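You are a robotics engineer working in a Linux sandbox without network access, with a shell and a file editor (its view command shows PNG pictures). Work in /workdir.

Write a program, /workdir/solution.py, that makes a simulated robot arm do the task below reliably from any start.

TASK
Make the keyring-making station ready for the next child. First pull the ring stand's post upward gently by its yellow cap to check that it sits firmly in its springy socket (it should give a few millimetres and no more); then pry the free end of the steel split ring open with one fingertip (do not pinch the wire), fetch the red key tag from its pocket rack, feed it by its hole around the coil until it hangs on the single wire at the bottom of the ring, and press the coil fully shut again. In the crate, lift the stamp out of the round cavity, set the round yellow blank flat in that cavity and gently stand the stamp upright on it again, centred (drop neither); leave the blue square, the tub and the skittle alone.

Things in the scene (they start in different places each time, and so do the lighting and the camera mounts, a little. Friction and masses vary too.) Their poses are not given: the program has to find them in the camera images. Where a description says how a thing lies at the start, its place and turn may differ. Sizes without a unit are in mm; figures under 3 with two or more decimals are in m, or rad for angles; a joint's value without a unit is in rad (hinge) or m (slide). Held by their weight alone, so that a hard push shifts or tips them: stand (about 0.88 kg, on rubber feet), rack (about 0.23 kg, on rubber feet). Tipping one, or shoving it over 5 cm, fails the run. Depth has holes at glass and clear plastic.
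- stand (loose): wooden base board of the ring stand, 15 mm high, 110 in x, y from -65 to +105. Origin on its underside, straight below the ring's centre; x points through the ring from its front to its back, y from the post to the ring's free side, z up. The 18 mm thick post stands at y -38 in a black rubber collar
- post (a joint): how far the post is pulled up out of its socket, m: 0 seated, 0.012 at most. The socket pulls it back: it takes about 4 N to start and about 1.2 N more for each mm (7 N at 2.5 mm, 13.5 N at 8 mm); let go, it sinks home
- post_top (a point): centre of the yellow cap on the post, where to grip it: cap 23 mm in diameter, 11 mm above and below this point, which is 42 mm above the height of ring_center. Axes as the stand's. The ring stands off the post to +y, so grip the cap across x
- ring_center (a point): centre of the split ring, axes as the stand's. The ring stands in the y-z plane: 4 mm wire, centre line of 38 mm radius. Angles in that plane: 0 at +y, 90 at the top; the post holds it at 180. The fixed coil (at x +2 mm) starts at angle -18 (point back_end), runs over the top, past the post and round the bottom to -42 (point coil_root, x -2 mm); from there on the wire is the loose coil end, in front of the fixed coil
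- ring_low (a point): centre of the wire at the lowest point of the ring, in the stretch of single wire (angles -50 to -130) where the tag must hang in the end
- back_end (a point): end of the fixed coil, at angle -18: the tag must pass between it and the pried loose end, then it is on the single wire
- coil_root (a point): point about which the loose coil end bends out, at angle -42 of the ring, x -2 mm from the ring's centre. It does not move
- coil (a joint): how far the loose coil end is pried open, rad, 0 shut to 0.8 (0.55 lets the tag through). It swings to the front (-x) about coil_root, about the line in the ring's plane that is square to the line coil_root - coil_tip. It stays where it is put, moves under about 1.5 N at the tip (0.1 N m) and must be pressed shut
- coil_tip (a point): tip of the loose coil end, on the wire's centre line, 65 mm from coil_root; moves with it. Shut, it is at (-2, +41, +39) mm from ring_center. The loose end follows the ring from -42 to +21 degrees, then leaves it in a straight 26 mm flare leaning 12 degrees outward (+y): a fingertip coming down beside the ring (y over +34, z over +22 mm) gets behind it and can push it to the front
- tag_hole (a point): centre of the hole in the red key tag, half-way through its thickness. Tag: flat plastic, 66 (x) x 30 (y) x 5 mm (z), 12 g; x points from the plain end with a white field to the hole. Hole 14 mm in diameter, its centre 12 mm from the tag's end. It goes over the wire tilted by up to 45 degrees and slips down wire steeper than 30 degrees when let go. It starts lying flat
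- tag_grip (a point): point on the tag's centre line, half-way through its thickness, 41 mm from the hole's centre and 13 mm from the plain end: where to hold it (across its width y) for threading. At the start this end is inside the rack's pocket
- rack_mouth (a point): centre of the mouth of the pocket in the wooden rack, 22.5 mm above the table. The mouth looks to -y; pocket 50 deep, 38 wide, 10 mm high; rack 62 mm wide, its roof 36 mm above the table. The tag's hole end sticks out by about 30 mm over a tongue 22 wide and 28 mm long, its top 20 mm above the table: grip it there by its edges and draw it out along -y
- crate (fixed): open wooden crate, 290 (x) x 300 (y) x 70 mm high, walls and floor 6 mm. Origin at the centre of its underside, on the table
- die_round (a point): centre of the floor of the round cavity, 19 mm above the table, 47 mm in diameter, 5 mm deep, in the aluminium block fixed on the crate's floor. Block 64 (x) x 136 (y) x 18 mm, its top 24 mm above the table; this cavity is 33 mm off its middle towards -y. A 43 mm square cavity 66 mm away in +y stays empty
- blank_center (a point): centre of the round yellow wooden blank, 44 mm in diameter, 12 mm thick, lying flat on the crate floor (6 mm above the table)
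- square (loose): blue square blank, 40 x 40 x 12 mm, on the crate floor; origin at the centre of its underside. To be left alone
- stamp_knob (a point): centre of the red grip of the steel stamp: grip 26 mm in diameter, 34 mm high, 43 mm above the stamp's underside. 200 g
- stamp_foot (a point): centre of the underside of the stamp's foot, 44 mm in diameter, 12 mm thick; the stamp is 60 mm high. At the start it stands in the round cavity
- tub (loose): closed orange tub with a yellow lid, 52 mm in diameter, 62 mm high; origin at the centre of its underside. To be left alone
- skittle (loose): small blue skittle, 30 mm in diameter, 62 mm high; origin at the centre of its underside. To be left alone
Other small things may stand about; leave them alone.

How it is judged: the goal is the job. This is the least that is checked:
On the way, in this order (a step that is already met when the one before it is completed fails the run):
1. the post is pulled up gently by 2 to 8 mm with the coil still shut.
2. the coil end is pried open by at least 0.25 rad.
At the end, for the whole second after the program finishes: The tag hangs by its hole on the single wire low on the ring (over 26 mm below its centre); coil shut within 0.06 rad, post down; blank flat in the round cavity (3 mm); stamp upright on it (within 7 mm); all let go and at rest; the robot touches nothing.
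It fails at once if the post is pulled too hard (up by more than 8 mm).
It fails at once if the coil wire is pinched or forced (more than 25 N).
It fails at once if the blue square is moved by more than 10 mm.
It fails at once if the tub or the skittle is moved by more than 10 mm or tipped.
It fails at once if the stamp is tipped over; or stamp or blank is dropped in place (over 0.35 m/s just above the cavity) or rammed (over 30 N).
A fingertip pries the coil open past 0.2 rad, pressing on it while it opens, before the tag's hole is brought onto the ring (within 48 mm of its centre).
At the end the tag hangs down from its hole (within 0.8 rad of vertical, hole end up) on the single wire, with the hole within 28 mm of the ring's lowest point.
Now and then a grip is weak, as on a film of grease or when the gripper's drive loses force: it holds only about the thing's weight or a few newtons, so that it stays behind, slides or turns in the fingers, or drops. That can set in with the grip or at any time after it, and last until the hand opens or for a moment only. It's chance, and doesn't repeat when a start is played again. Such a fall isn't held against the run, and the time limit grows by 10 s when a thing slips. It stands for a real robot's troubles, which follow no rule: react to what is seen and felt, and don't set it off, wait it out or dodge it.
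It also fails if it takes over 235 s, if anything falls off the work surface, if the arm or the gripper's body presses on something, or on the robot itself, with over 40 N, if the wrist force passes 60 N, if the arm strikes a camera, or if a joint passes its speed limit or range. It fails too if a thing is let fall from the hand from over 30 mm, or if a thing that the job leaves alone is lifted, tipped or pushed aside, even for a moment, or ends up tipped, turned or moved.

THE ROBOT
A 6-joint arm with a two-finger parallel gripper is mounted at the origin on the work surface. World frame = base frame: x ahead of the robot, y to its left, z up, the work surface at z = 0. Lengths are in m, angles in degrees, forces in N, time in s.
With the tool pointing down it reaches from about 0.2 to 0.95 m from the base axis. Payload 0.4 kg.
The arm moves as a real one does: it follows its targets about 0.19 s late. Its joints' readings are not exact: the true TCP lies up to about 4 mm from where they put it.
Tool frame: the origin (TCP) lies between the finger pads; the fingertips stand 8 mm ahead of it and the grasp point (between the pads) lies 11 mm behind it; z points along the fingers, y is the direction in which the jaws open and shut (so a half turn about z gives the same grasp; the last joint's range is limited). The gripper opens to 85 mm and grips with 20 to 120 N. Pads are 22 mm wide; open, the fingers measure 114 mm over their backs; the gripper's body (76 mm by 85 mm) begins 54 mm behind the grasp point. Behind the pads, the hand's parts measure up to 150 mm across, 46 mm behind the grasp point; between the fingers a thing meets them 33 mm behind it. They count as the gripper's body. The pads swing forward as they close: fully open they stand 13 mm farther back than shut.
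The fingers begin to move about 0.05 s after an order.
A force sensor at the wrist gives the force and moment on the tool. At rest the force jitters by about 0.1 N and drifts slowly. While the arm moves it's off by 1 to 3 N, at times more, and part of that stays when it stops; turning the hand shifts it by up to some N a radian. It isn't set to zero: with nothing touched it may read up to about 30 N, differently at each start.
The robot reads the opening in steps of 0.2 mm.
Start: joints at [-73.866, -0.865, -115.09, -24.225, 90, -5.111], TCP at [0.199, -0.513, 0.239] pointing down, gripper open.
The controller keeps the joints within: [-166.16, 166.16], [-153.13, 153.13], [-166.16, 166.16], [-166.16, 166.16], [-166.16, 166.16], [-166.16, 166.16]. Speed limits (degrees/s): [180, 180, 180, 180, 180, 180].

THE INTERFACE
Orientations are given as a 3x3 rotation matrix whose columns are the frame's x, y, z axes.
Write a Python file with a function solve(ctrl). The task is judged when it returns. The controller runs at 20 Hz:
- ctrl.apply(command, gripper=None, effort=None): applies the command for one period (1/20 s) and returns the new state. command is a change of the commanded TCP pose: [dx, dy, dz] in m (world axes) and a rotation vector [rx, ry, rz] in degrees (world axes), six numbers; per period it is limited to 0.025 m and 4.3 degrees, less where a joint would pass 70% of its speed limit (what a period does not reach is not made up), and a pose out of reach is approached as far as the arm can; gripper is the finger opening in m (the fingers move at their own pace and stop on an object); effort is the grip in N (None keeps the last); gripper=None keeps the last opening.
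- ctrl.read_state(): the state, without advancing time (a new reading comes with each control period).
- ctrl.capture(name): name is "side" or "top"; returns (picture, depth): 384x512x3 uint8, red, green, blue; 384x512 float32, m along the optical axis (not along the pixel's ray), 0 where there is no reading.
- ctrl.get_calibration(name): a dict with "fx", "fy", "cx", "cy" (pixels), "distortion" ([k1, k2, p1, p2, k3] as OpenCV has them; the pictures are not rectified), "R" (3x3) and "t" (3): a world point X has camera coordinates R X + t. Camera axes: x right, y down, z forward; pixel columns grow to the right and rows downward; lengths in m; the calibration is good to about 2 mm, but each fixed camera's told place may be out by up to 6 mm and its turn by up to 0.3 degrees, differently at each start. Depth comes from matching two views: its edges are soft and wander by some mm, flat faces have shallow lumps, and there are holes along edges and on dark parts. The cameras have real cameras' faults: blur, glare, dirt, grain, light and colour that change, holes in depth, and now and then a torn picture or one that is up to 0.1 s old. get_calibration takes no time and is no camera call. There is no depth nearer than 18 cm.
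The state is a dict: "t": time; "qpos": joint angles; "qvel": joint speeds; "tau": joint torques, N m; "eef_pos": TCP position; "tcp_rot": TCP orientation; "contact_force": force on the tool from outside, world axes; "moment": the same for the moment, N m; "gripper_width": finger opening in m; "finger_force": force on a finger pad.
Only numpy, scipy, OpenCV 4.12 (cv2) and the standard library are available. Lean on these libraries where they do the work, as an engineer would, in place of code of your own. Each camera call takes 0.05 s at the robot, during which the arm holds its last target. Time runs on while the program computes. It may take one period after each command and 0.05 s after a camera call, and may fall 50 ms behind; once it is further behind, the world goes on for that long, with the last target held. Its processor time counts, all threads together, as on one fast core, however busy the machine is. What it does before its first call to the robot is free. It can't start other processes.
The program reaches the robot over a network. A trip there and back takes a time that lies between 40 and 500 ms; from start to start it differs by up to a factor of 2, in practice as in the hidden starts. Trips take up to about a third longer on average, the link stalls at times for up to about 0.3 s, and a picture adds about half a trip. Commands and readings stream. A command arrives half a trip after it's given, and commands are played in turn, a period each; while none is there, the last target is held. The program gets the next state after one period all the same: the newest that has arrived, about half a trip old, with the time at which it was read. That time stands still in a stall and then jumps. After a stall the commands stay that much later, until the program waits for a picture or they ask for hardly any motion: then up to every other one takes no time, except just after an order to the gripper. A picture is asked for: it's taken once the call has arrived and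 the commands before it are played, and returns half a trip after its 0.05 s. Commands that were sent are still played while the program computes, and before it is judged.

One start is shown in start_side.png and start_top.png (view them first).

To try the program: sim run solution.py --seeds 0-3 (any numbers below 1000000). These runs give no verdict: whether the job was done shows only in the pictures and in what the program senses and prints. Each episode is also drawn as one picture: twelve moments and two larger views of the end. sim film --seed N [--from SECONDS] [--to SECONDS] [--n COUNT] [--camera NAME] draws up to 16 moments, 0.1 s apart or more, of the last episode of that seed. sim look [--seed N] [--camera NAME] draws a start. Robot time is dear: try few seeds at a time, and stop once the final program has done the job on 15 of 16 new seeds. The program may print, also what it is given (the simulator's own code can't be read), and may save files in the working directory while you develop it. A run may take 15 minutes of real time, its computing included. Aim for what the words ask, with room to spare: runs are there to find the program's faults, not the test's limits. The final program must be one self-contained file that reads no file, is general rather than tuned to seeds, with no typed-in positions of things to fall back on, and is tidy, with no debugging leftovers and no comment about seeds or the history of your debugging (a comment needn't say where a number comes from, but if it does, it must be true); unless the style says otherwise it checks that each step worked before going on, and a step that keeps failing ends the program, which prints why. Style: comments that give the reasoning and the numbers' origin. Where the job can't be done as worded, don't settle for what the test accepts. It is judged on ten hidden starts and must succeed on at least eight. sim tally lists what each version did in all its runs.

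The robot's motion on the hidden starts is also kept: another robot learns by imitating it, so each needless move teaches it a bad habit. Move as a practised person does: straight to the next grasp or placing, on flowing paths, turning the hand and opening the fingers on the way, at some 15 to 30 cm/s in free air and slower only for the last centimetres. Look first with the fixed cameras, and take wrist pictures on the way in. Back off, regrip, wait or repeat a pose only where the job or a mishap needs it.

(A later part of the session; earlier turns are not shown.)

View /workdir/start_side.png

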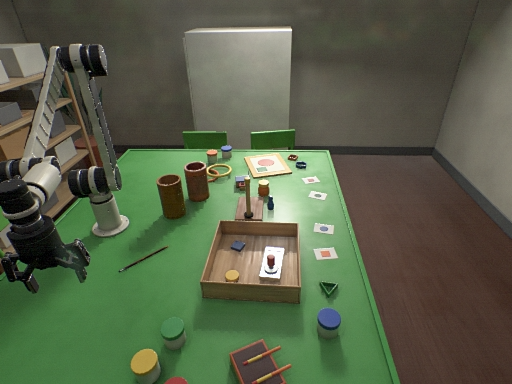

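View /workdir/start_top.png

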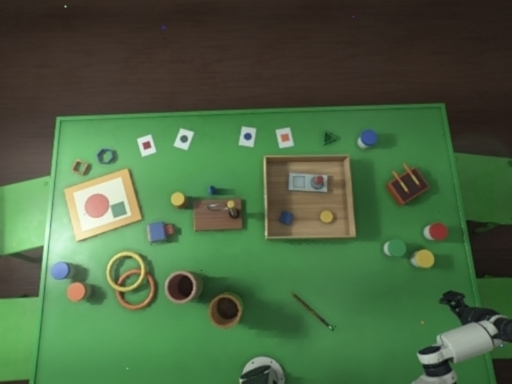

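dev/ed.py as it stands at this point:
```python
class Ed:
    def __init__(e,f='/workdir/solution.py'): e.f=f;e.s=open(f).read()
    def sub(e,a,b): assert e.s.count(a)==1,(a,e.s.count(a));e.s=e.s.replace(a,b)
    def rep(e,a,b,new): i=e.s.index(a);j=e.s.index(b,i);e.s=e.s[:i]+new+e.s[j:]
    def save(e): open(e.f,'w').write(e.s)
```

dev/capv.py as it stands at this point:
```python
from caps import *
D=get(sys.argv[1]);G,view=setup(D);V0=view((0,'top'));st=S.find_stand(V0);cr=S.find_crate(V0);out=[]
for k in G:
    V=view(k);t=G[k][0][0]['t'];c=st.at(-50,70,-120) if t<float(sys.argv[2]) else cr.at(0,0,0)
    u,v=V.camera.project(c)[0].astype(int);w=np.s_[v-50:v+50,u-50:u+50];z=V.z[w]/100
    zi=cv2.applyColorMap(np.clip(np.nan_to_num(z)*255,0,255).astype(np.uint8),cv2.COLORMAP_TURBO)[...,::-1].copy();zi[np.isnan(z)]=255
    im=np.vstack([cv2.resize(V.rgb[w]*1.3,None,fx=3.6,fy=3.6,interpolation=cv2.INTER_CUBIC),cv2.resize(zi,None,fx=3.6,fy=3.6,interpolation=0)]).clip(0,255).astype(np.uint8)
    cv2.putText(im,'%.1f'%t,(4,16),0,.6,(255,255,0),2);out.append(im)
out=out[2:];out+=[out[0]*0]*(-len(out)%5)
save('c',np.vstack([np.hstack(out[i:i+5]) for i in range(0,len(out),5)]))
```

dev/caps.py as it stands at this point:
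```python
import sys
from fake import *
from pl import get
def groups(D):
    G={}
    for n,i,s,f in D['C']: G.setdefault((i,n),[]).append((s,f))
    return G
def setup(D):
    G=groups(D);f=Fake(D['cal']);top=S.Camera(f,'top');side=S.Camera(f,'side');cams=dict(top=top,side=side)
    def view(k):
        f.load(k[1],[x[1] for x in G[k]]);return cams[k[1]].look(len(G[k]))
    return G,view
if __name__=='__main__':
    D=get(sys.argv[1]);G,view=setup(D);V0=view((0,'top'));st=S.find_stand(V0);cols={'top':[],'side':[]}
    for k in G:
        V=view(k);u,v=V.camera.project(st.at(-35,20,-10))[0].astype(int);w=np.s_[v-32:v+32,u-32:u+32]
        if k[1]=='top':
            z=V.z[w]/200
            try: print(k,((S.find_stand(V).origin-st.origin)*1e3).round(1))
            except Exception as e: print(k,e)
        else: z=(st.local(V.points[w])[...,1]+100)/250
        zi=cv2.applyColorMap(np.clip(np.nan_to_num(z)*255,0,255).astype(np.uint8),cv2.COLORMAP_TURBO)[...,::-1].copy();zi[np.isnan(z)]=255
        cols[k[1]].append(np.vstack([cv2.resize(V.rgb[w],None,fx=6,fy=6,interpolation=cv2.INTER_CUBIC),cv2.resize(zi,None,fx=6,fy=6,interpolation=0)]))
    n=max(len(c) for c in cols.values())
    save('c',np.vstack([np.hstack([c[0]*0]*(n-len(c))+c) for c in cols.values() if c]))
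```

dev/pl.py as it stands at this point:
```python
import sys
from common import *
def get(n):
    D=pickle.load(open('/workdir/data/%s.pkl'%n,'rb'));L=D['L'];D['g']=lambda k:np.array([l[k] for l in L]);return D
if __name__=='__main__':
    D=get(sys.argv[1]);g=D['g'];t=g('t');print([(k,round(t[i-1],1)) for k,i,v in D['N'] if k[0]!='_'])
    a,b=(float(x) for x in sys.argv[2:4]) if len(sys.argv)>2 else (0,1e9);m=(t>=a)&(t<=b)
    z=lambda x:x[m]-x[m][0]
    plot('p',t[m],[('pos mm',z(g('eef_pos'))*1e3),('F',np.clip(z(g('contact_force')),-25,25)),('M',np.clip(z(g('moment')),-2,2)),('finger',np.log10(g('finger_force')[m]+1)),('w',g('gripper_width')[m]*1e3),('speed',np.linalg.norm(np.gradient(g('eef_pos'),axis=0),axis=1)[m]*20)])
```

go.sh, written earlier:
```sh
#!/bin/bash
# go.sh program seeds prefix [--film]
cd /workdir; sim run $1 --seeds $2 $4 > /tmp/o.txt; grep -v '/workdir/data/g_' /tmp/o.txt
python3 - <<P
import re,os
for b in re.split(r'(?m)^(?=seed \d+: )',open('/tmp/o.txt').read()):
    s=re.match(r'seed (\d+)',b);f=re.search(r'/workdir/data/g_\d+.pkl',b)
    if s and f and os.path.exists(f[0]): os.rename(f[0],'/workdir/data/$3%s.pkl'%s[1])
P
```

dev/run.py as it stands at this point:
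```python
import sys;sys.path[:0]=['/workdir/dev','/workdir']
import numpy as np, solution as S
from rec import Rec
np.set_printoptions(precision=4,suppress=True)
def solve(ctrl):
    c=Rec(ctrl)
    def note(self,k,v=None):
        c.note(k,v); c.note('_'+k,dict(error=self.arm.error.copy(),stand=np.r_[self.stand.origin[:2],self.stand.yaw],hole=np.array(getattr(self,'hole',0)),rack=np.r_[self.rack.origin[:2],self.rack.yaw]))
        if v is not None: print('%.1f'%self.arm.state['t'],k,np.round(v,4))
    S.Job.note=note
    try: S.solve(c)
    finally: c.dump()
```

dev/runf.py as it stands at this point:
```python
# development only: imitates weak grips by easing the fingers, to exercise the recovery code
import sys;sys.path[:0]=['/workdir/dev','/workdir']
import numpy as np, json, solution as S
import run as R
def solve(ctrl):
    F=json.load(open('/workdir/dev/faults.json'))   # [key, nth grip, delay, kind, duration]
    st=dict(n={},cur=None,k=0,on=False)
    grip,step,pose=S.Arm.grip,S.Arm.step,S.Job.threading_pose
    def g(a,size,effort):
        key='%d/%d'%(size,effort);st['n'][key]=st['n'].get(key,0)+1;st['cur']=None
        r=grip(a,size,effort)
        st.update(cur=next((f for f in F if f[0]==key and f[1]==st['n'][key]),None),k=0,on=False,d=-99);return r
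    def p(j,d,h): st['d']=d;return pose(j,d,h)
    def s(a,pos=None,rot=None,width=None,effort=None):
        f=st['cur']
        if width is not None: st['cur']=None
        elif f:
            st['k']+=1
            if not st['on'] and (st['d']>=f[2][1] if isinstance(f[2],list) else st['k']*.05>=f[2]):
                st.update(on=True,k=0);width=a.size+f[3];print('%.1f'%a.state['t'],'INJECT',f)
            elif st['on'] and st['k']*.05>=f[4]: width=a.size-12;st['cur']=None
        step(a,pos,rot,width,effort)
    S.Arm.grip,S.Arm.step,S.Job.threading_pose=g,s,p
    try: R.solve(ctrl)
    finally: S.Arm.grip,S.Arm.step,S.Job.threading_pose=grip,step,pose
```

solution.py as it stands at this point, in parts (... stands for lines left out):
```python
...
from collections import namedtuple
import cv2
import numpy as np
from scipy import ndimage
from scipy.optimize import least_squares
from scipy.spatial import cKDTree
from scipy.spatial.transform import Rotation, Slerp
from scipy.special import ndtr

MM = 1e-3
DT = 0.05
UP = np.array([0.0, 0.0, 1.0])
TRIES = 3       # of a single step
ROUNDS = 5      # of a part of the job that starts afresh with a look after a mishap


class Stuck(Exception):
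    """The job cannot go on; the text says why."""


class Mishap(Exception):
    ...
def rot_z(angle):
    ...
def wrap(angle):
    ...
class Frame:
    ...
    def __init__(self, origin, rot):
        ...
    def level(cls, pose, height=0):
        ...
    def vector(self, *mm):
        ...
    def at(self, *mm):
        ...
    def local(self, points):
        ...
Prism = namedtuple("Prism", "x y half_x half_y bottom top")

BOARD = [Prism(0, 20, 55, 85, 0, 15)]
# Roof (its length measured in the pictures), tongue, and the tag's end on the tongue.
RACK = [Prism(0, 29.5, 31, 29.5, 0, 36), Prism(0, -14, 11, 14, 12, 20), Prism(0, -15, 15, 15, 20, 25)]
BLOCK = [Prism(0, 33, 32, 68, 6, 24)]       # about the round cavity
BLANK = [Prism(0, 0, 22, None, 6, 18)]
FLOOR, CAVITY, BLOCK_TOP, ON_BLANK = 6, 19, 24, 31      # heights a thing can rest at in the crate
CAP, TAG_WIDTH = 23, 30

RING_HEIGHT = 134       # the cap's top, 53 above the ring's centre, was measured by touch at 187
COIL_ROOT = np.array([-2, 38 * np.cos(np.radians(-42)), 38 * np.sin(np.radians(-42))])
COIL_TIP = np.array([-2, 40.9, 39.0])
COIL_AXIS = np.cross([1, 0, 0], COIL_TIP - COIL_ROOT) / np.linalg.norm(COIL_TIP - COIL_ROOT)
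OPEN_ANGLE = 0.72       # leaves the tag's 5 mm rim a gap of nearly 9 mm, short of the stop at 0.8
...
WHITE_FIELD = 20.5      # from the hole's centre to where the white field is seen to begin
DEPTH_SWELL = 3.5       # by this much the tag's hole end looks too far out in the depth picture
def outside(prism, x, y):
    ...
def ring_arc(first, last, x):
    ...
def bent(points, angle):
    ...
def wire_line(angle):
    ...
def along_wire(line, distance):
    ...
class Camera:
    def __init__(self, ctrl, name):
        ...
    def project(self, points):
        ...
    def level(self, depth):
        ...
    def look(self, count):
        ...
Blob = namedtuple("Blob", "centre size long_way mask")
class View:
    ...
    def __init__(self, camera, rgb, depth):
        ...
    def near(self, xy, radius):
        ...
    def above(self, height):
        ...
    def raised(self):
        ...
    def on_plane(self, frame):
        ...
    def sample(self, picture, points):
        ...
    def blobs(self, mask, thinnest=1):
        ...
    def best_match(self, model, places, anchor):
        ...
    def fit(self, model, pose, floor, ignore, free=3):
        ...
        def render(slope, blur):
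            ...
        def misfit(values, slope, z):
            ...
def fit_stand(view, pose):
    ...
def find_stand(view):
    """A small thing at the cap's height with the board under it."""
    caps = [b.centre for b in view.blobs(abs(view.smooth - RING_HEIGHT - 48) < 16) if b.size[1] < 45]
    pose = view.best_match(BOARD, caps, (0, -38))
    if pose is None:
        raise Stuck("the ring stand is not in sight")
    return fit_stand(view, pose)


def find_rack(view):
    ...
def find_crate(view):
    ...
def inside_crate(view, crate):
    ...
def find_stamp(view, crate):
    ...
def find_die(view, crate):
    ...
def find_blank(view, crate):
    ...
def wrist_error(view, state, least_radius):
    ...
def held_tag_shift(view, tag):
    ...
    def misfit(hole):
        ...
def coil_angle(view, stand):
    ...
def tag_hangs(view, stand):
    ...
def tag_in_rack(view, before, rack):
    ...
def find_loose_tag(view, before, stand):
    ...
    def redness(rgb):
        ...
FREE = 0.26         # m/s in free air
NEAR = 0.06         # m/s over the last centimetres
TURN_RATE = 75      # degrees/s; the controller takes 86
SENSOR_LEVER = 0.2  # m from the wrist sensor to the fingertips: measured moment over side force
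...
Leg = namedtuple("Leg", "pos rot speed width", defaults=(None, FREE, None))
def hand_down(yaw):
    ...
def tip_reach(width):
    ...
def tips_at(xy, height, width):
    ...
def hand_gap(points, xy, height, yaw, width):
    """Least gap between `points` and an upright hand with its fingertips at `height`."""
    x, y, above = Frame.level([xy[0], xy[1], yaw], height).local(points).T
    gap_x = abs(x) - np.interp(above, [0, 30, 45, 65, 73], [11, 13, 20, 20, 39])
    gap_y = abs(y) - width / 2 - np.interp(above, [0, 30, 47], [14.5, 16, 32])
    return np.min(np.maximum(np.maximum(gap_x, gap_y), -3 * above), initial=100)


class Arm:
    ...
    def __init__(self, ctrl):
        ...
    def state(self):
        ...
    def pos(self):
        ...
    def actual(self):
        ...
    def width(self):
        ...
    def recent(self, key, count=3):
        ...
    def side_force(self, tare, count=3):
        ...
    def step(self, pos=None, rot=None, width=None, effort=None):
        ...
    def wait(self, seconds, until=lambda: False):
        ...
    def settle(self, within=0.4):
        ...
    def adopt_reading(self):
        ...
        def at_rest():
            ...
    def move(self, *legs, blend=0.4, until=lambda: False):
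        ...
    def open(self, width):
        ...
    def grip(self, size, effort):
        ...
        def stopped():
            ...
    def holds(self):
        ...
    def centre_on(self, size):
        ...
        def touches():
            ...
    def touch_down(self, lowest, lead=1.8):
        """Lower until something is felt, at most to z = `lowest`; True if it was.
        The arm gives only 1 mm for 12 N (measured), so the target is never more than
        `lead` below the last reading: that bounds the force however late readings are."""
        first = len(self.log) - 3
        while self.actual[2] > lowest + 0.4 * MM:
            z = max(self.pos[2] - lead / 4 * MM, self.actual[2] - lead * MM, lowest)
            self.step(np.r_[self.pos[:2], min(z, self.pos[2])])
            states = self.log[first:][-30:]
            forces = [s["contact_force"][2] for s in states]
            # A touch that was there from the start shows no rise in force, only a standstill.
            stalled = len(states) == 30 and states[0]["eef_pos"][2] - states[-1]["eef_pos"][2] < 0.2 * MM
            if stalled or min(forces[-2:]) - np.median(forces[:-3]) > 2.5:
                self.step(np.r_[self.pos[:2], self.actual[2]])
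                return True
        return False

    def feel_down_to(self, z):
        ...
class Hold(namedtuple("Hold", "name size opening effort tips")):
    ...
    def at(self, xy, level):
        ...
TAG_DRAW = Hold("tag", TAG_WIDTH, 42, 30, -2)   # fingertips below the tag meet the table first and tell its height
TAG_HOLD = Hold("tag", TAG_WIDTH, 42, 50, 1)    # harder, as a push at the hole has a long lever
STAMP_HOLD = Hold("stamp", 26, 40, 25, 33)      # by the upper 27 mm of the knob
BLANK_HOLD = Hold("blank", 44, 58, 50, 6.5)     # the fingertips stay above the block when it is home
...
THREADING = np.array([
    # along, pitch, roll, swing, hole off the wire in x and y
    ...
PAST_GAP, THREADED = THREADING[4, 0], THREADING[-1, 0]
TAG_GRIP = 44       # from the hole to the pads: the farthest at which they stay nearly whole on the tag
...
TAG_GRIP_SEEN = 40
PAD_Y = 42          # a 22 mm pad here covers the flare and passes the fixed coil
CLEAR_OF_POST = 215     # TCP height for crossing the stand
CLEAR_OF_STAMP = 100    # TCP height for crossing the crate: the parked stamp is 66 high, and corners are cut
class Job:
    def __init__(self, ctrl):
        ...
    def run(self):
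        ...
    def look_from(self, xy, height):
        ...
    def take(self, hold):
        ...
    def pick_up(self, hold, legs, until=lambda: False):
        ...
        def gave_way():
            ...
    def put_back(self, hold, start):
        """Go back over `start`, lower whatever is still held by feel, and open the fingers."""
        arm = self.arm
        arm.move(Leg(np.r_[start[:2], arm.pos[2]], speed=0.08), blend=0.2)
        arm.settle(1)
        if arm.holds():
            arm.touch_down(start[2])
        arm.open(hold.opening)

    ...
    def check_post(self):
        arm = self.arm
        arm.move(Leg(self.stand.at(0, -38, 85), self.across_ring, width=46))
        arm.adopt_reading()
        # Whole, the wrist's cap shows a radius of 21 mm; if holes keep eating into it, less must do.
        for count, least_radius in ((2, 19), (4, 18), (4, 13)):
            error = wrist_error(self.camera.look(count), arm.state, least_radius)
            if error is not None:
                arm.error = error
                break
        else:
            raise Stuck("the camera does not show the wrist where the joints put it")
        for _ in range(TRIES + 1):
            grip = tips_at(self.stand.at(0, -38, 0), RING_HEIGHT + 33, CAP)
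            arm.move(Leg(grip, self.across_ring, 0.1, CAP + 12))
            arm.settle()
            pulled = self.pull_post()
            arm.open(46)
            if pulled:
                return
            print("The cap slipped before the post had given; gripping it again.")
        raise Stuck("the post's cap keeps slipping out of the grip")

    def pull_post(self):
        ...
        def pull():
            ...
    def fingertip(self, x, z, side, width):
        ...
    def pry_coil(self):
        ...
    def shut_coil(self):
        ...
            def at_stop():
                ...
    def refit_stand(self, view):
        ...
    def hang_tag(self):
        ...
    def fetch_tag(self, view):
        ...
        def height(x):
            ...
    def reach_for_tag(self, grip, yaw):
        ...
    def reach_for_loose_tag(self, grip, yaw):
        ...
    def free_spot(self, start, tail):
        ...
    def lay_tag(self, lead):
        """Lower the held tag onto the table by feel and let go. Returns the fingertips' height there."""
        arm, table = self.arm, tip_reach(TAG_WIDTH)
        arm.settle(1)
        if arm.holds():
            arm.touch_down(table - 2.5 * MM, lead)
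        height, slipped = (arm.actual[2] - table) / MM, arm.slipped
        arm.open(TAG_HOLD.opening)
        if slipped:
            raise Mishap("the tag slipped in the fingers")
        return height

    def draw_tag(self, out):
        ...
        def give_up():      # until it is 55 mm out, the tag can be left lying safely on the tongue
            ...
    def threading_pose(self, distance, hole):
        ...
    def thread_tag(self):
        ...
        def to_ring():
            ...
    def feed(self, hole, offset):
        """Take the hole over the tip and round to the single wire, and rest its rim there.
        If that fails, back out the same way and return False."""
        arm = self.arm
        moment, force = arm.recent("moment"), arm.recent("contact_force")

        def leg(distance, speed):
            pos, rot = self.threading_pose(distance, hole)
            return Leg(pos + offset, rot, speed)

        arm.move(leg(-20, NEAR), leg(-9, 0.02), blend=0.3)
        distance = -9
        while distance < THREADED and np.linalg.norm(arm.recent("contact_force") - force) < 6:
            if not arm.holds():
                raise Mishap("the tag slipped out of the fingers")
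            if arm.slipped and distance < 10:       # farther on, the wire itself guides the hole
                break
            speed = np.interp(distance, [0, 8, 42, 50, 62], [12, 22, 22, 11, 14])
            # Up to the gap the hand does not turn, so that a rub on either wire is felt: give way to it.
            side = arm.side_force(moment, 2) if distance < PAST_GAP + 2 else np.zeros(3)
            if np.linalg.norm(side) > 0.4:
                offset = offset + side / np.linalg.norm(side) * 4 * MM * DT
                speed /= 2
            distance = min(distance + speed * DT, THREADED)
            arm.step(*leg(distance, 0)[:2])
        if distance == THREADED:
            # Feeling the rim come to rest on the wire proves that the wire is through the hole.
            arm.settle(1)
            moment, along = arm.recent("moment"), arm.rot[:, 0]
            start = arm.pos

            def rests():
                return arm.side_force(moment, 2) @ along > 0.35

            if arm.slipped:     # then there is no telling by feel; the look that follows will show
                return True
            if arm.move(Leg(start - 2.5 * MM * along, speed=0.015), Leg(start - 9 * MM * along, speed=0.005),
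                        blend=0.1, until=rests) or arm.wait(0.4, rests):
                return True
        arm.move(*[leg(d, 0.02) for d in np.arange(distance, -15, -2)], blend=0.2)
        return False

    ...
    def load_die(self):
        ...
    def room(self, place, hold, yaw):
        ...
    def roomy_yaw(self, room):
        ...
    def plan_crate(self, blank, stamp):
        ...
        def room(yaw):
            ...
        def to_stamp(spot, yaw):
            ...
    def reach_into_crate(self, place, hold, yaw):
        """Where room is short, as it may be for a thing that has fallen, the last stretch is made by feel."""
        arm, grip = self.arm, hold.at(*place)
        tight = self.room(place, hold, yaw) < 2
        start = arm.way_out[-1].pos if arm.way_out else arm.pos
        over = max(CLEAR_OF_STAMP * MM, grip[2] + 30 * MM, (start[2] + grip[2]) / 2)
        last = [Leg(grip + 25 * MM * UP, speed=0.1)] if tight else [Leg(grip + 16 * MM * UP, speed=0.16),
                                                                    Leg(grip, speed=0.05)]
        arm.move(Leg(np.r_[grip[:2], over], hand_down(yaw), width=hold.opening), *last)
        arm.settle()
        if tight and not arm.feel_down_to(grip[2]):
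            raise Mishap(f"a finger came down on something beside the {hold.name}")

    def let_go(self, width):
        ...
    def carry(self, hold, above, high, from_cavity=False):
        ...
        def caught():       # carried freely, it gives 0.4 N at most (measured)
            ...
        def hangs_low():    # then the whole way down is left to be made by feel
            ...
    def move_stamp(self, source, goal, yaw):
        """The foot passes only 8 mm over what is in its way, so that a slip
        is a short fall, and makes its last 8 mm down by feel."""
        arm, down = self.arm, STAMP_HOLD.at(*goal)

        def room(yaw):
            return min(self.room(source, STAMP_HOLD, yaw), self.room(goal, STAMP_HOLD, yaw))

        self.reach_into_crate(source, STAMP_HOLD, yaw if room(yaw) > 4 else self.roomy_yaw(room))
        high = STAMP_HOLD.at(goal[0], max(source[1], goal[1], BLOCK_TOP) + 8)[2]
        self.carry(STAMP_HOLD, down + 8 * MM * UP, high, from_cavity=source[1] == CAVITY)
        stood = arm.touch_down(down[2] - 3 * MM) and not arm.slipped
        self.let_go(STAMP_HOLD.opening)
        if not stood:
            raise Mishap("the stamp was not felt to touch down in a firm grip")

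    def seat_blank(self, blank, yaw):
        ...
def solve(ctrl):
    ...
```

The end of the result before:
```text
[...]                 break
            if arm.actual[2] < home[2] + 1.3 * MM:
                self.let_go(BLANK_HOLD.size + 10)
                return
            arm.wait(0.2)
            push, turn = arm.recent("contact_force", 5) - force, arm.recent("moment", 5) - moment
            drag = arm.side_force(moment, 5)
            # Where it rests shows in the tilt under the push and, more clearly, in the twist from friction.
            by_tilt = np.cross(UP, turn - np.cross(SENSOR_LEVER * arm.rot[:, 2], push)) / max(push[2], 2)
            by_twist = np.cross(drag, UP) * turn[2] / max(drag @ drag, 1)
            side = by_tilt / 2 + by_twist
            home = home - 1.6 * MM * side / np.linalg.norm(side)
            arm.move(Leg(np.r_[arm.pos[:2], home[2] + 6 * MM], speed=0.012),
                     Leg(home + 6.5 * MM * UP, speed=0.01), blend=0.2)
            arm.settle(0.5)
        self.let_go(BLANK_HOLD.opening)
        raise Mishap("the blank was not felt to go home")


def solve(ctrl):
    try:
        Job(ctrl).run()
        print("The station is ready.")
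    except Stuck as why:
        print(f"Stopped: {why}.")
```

```bash
cd /workdir/dev && cat > e25.py <<'E'
from ed import Ed
for f in ('/workdir/solution.py','/workdir/dev/src_notes.py'):
    e=Ed(f)
    e.sub("first = len(self.log) - 3\n        while","first = len(self.log) - 5\n        while")
    e.sub('''        high = STAMP_HOLD.at(goal[0], max(''','''        empty = arm.recent("contact_force", 5)[2]
        high = STAMP_HOLD.at(goal[0], max(''')
    e.sub('''        stood = arm.touch_down(down[2] - 3 * MM) and not arm.slipped
''','''        # A touch counts only if it has taken most of the stamp's 2 N off the wrist.
        stood = any(arm.touch_down(down[2] - 3 * MM) and arm.recent("contact_force")[2] > empty - 0.7
                    for _ in range(ROUNDS)) and not arm.slipped
''')
    e.sub('''    """Least gap between `points` and an upright hand with its fingertips at `height`."""''',
'''    """Least gap between `points` and an upright hand with its fingertips at `height`.
    The hand's outline is drawn through the sizes given for its pads, fingers and body."""''')
    e.sub('''            if arm.slipped:     # then there is no telling by feel; the look that follows will show
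                return True
''','')
    e.sub('''            # Feeling the rim come to rest on the wire proves that the wire is through the hole.
            arm.settle(1)
''','''            arm.settle(1)
            if arm.slipped:     # then there is no telling by feel; the look that follows will show
                return True
            # Feeling the rim come to rest on the wire proves that the wire is through the hole.
''')
    e.sub("CAP, TAG_WIDTH = 23, 30","POST_Y, CAP, TAG_WIDTH = -38, 23, 30")
    e.sub("caps, (0, -38))","caps, (0, POST_Y))")
    e.sub("self.stand.at(0, -38, 85)","self.stand.at(0, POST_Y, 85)")
    e.sub("self.stand.at(0, -38, 0)","self.stand.at(0, POST_Y, 0)")
    e.sub('''        last = [Leg(grip + 25 * MM * UP, speed=0.1)] if tight else [Leg(grip + 16 * MM * UP, speed=0.16),
                                                                    Leg(grip, speed=0.05)]
        arm.move(Leg(np.r_[grip[:2], over], hand_down(yaw), width=hold.opening), *last)
''','''        if tight:
            down = [Leg(grip + 25 * MM * UP, speed=0.1)]
        else:
            down = [Leg(grip + 16 * MM * UP, speed=0.16), Leg(grip, speed=0.05)]
        arm.move(Leg(np.r_[grip[:2], over], hand_down(yaw), width=hold.opening), *down)
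''')
    e.sub('''ROUNDS = 5      # of a part of the job that starts afresh with a look after a mishap''','''ROUNDS = 5      # of a part of the job that starts afresh after a mishap''')
    e.sub('''for _ in range(ROUNDS)) and not arm.slipped''','''for _ in range(TRIES)) and not arm.slipped''')
    e.save()
E
python3 e25.py; sed -i 's/import numpy as np, solution as S/import numpy as np, src_notes as S/' run.py; sed -i 's/json, solution as S/json, src_notes as S/' runf.py
echo '[["30/50",1,["d",-5],3,0.3],["30/50",2,1.45,3,0.3],["44/50",1,1.55,3,0.3]]' > faults.json; ./go.sh dev/runf.py 17 f --film; python3 capv.py f17 75
```

View /workdir/pics/c.png

```text
seed 17: ran (35.63 s, 0.51 s of it while the program computed)
  peaks (forces smoothed over 0.04 s; joint_speed as a share of its limit): {'wrist_N': 14.76, 'joint_speed': 0.54}
  printed:
    12.1 held [ 7.5062  0.0015 -0.0031]
    15.2 pried 0.9925
    22.0 touch 0.3211
    26.7 moved [-0.0001 -0.0007  0.5987]
    26.7 tag [1.656 0.67 ]
    29.2 INJECT ['30/50', 1, ['d', -5], 3, 0.3]
    29.4 fed [-3.  0.  0.  0.]
    The tag did not run along the wire; backing out for another try.
    Mishap: the tag slipped out of the fingers; looking for it.
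    33.3 moved [-0.0004  0.0003  0.1913]
    33.3 loose [ 0.6253  0.1444  0.0231  5.     18.1106  0.      1.    ]
    Stopped: the tag has fallen where the fingers cannot reach it.
seed 17 drawn, picture: /workdir/pics/film_67_17.png
1 run
```

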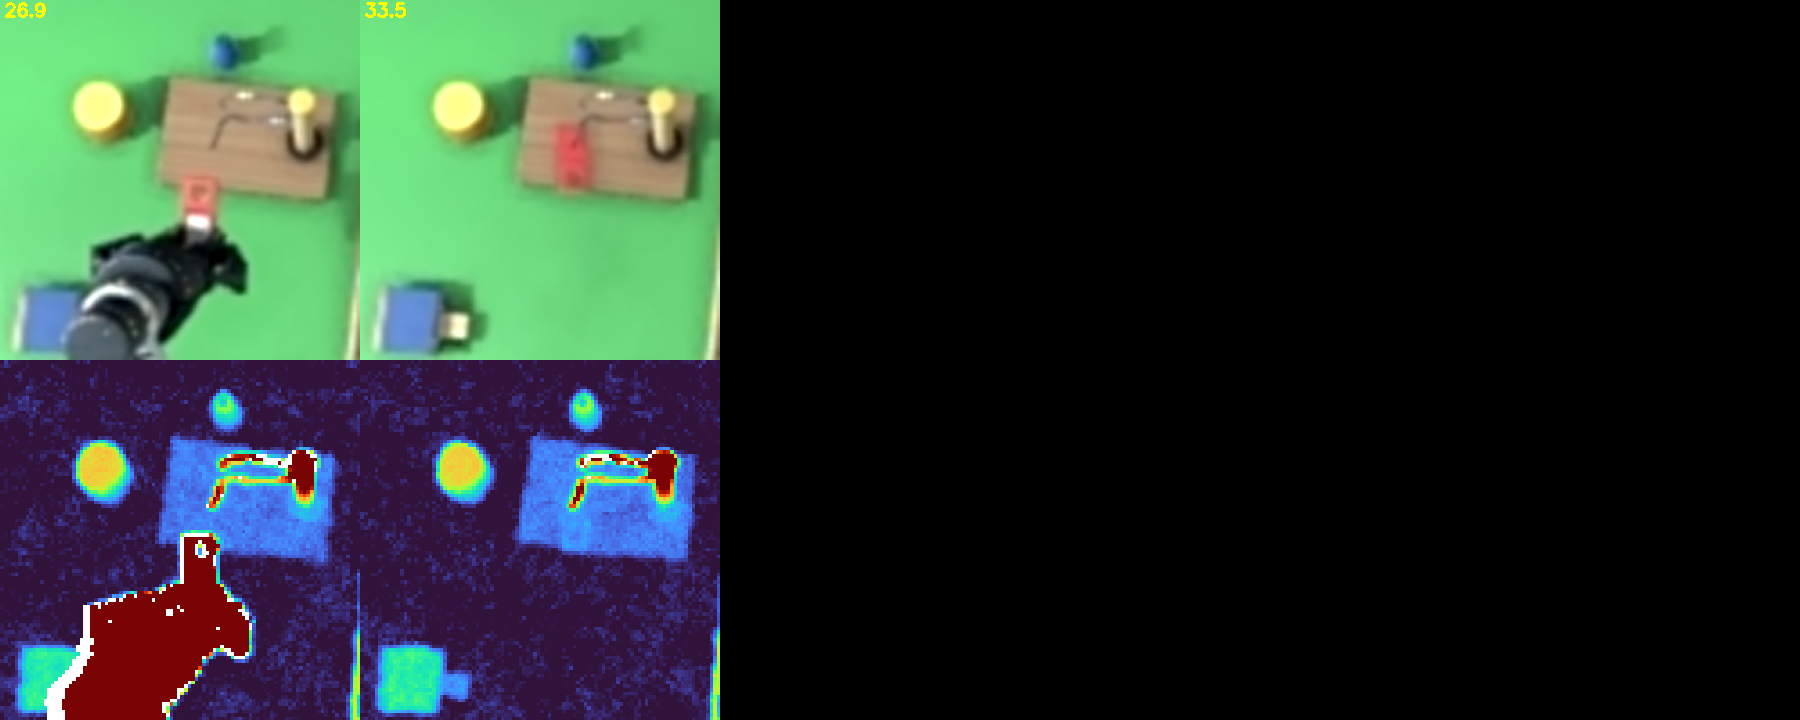

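```bash
cd /workdir/dev; echo '[["30/50",1,1.5,3,0.3],["44/50",1,1.55,3,0.3]]' > faults.json; ./go.sh dev/runf.py 18 f --film; python3 capv.py f18 55
```

View /workdir/pics/c.png

```text
seed 18: ran (167.92 s, 1.07 s of it while the program computed)
  peaks (forces smoothed over 0.04 s; joint_speed as a share of its limit): {'wrist_N': 41.89, 'joint_speed': 0.49}
  printed:
    11.5 held [ 7.8285  0.0013 -0.0027]
    14.6 pried 0.9588
    Mishap: the tag slipped in the fingers; looking for it.
    21.0 moved [-0.0004  0.0002  0.0597]
    28.9 touch -0.1807
    32.1 INJECT ['30/50', 1, 1.5, 3, 0.3]
    Mishap: the tag slipped out of the fingers; looking for it.
    34.6 moved [ 0.0001 -0.0002  0.2736]
    34.6 loose [  0.5395   0.147   -0.0016 -15.       0.9379   1.       1.    ]
    41.7 moved [ 0.0008 -0.0004 -0.0766]
    41.7 tag [3.4583 0.64  ]
    49.4 fed [82.  0.  0.  0.]
    50.7 rests 0.0031
    56.2 shut [ 1.     -0.2999  1.5458]
    56.2 plan [ -57.0014   15.7864 -105.3631   -1.1548  -74.628 ]
    67.5 stood [ 1.     -0.0001]
    72.3 INJECT ['44/50', 1, 1.55, 3, 0.3]
    Mishap: the blank slipped out of the fingers; looking for it.
    74.6 stamp seen [78.8754  6.5384 -0.0042 -0.0788]
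    The grip on the blank gave way at lift-off; gripping it anew.
    Mishap: the fingers did not find the blank; looking for it.
    82.5 stamp seen [77.7769  7.2056 -0.005  -0.0776]
    82.5 plan [   2.9986    5.442   -73.3178 -106.4535    6.982 ]
    90.7 stood [1.     0.0005]
    97.4 seat 0.0092
    101.0 seat 0.0094
    104.6 seat 0.0098
    108.3 seat 0.0096
    111.9 seat 0.0092
    115.5 seat 0.0089
    119.1 seat 0.0084
    122.7 seat 0.0081
    Mishap: the blank was not felt to go home; looking for it.
    127.0 stamp seen [105.7453   6.5912  -0.1051   0.012 ]
    132.6 seat 0.0046
    135.9 seat 0.0046
    138.9 seat 0.0045
    141.5 seat 0.0044
    144.8 seat 0.0046
    147.3 seat 0.0045
    150.5 seat 0.0046
    153.2 seat 0.0044
    Mishap: the blank was not felt to go home; looking for it.
    157.5 stamp seen [105.6743   6.0683  -0.1049   0.0126]
    Mishap: the blank was not felt to go home; looking for it.
    165.8 stamp seen [106.594    7.4001  -0.1058   0.0128]
    Stopped: the blank and the stamp could not be put in place.
seed 18 drawn, picture: /workdir/pics/film_68_18.png
1 run
```

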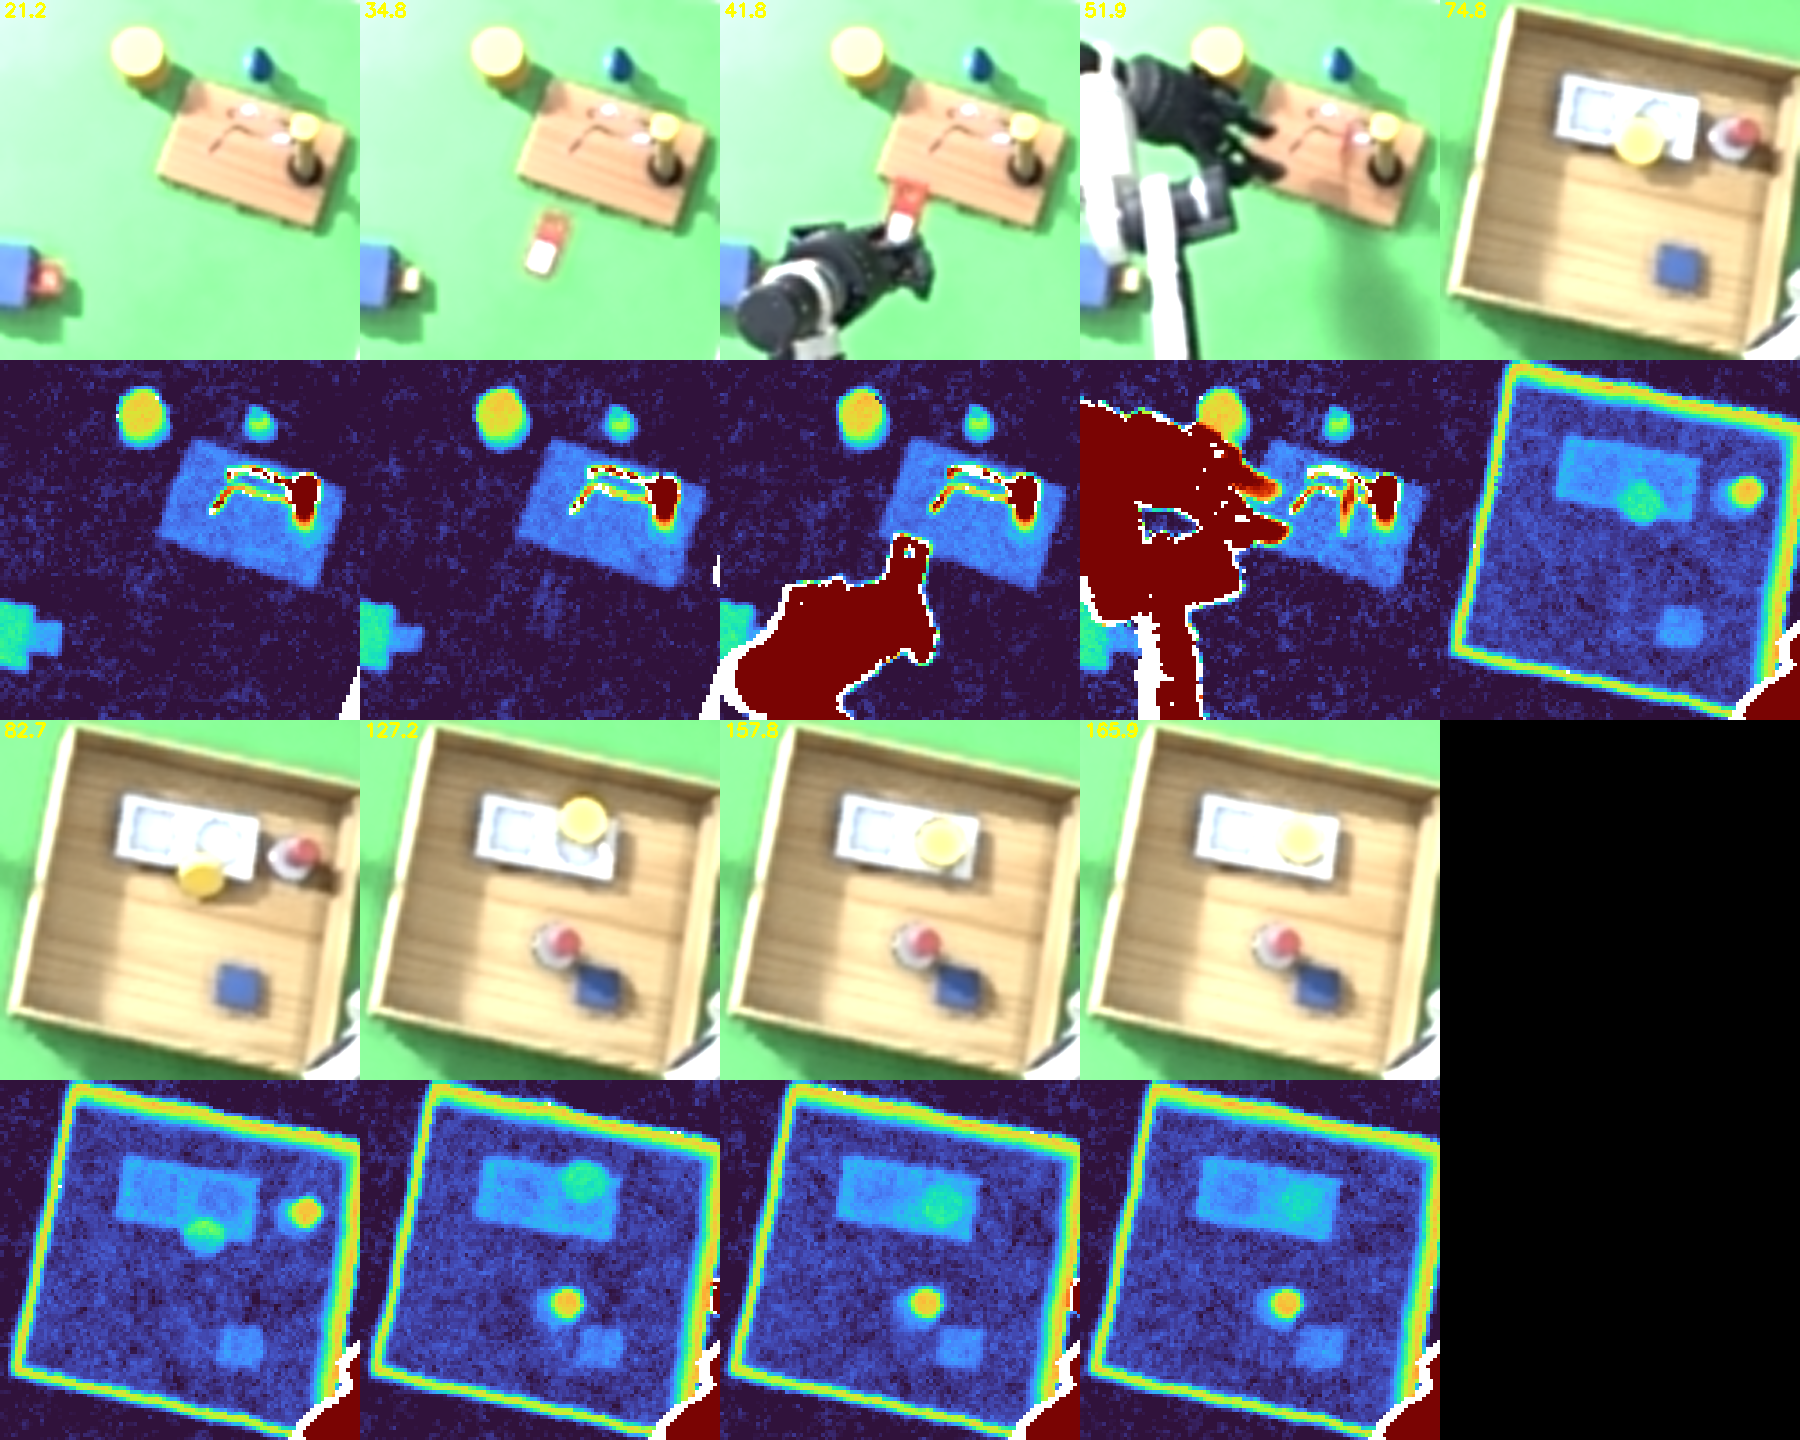

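```bash
cd /workdir/dev && cat > t23.py <<'E'
from caps import *
np.set_printoptions(precision=1,suppress=True,linewidth=220)
MM=1e-3
def fallen(view,die,xy):
    x,y,_=np.moveaxis(die.local(view.points),-1,0);off=S.outside(S.BLOCK[0],x,y)
    face=(off<-4)&(np.hypot(x,y)>28)&(np.maximum(abs(x),abs(y-66))>26)&~view.near(xy,30)
    z=view.smooth-np.median(view.z[face])+24
    proud=view.near(xy,45)&(z>np.where(off<4,24,6)+3.5)&(z<52)
    b=min(view.blobs(proud,4),key=lambda b:np.linalg.norm(b.centre-xy));c=view.points[b.mask][:,:2].mean(0)
    return c,z[view.near(c,14)].mean(),np.median(view.z[face]),face.sum(),b.size
def peak(view,crate):
    yellow=S.ndimage.gaussian_filter((view.rgb[...,1]-view.rgb[...,2])/(view.rgb.sum(-1)+1),2);inside=S.inside_crate(view,crate)
    score=np.where(inside&(abs(S.ndimage.uniform_filter(view.smooth,5)-26)<14),yellow,-1)
    return view.points.reshape(-1,3)[score.argmax(),:2],score.max()/np.median(yellow[inside])
for n,ts in(('f18',(74,82,127,157,165)),('f11',(92,)),('r7',(54,)),('r6',(73,)),('f16',(103,))):
    D=get(n);G,view=setup(D);V0=view((0,'top'));cr=S.find_crate(V0);die=S.find_die(V0,cr)
    for k in G:
        t=G[k][0][0]['t']
        if int(t) in ts or k[0]==0:
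            V=view(k);xy,r=peak(V,cr);old=S.find_blank(V,cr);c,top,bt,nf,sz=fallen(V,die,xy);L=lambda p:die.local(np.r_[p,0])[:2]
            print(n,'%.0f'%t,'peak',L(xy),'%.2f'%r,'old',L(old[0]),'%.1f'%old[1],'new',L(c),'top %.1f block %.1f'%(top,bt),nf,np.array(sz))
for sd in [*range(12),*range(100,124)]:
    V=S.Camera(fake(sd),'top').look(6);cr=S.find_crate(V);die=S.find_die(V,cr);xy,r=peak(V,cr);old=S.find_blank(V,cr);c,top,bt,nf,sz=fallen(V,die,xy)
    print(sd,'%.2f'%r,(c-old[0])*1e3,'top %.1f block %.1f'%(top,bt),end=' | ')
E
python3 t23.py; python3 - <<'E'
import sys;sys.path.insert(0,'/workdir/dev')
from pl import *
D=get('f18');g=D['g'];F=g('contact_force');F=np.linalg.norm(F-F[0],axis=1);t=g('t');print();print([(round(t[i],1),round(F[i])) for i in np.flatnonzero(F>18)])
E
```

```text
f18 0 peak [-119.8   88.7] 2.13 old [-120.    88.9] 6.0 new [-123.7   84.4] top 19.6 block 22.1 144 [45.4 45.8]
f18 75 peak [-29.1  20.2] 2.03 old [-34.5  19.8] 22.9 new [-29.  15.] top 37.6 block 21.8 116 [42.4 44.1]
f18 83 peak [-41.5  16.1] 2.57 old [-48.6  13.9] 16.0 new [-41.    7.9] top 31.4 block 22.5 129 [37.7 40.6]
f18 127 peak [22.7  1.9] 2.05 old [29.   2.1] 23.2 new [21.3 -2.4] top 36.0 block 22.9 119 [44.3 48.2]
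f18 158 peak [-2.3  0.9] 2.09 old [-2.2  0.2] 21.0 new [-7.6 -2.1] top 35.1 block 23.0 131 [39.5 48.6]
f18 166 peak [2.4 0.3] 1.89 old [3. 1.] 17.6 new [-2.1 -2.2] top 30.8 block 22.8 128 [32.7 34.8]
f11 0 peak [-129.1  105.9] 2.11 old [-130.5  105.4] 6.0 new [-133.5  100.8] top 19.7 block 24.2 134 [40.9 42.7]
f11 93 peak [-64.9  53.4] 2.15 old [-64.3  51.6] 6.0 new [-65.6  48.2] top 18.2 block 24.3 140 [42.4 47.5]
r7 0 peak [-146.6  -43.2] 1.94 old [-148.3  -43.5] 6.0 new [-152.2  -46.4] top 15.2 block 24.3 147 [37.7 38. ]
r7 55 peak [-149.9  -43.3] 2.02 old [-148.4  -43.6] 6.0 new [-151.3  -46.5] top 106.5 block 23.5 150 [38.2 39. ]
r6 0 peak [-118.4  -26.5] 2.26 old [-114.3  -27.8] 6.0 new [-118.2  -30.8] top 18.4 block 23.9 150 [35.2 46.1]
r6 73 peak [-114.8  -26.7] 2.38 old [-114.3  -28.5] 6.0 new [-119.3  -31.1] top 90.2 block 23.7 157 [38.5 45.9]
f16 0 peak [-118.4  -26.2] 1.80 old [-117.4  -25.7] 6.0 new [-120.5  -29.7] top 18.6 block 23.8 151 [42.3 47.2]
f16 104 peak [ 1.7 -0.2] 1.77 old [ 2.8 -1.1] 16.2 new [-2.2 -5.5] top 29.1 block 23.4 137 [33.4 35.1]
0 2.51 [-2.5 -3. ] top 17.9 block 23.6 | 1 2.55 [-3.6 -4.4] top 15.7 block 24.3 | 2 1.75 [-3.2 -4. ] top 17.0 block 23.4 | 3 2.20 [-3.2 -4.2] top 17.9 block 24.3 | 4 1.91 [-4.3 -2.7] top 15.5 block 23.2 | 5 3.44 [-4.3 -3.9] top 17.3 block 23.2 | 6 2.26 [-4.5 -2.8] top 18.0 block 23.8 | 7 1.94 [-3.6 -3.6] top 15.6 block 24.1 | 8 2.24 [-4.2 -2.6] top 18.7 block 23.4 | 9 2.07 [-9.5  2.3] top 18.4 block 22.9 | 10 2.33 [-4.4 -5.5] top 19.8 block 22.8 | 11 2.07 [-2.  -3.4] top 19.4 block 24.2 | 100 1.63 [-2.3 -4.3] top 16.5 block 23.1 | 101 2.27 [-1.7 -6. ] top 18.4 block 22.8 | 102 1.96 [-3.9 -4.2] top 16.8 block 24.5 | 103 1.77 [-3.6 -3.7] top 18.2 block 23.8 | 104 2.06 [-3.5 -4.5] top 18.6 block 22.9 | 105 1.91 [-1.4 -2.7] top 18.6 block 23.4 | 106 1.85 [-2.3 -2.5] top 18.3 block 23.1 | 107 1.92 [-3.8 -5. ] top 18.1 block 23.4 | 108 1.71 [-3.8 -4. ] top 19.4 block 24.0 | 109 2.37 [-2.4 -3.2] top 18.3 block 23.2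 | 110 2.30 [-2.7 -4.1] top 18.3 block 22.6 | 111 2.08 [-5.5 -2.3] top 19.6 block 23.6 | 112 2.25 [-2.8 -4. ] top 19.3 block 22.8 | 113 2.19 [-2.7 -3.9] top 18.9 block 22.7 | 114 1.69 [-2.5 -3.5] top 19.4 block 23.2 | 115 2.17 [-3.1 -4.6] top 19.5 block 22.7 | 116 1.96 [-3.7 -3.8] top 17.1 block 23.9 | 117 1.91 [-3.8 -3. ] top 19.2 block 23.8 | 118 2.14 [-4.4 -3.4] top 17.5 block 23.1 | 119 2.03 [-2.4 -3.2] top 18.6 block 23.2 | 120 1.80 [-4.5 -3.2] top 17.9 block 23.5 | 121 2.20 [-2.2 -3.1] top 18.8 block 22.5 | 122 2.33 [-1.8 -2.6] top 18.6 block 23.4 | 123 2.12 [-2.9 -3.7] top 17.4 block 23.4 | 
[(np.float64(163.6), 22), (np.float64(163.6), 45), (np.float64(163.7), 42), (np.float64(163.7), 42), (np.float64(163.8), 42)]
```

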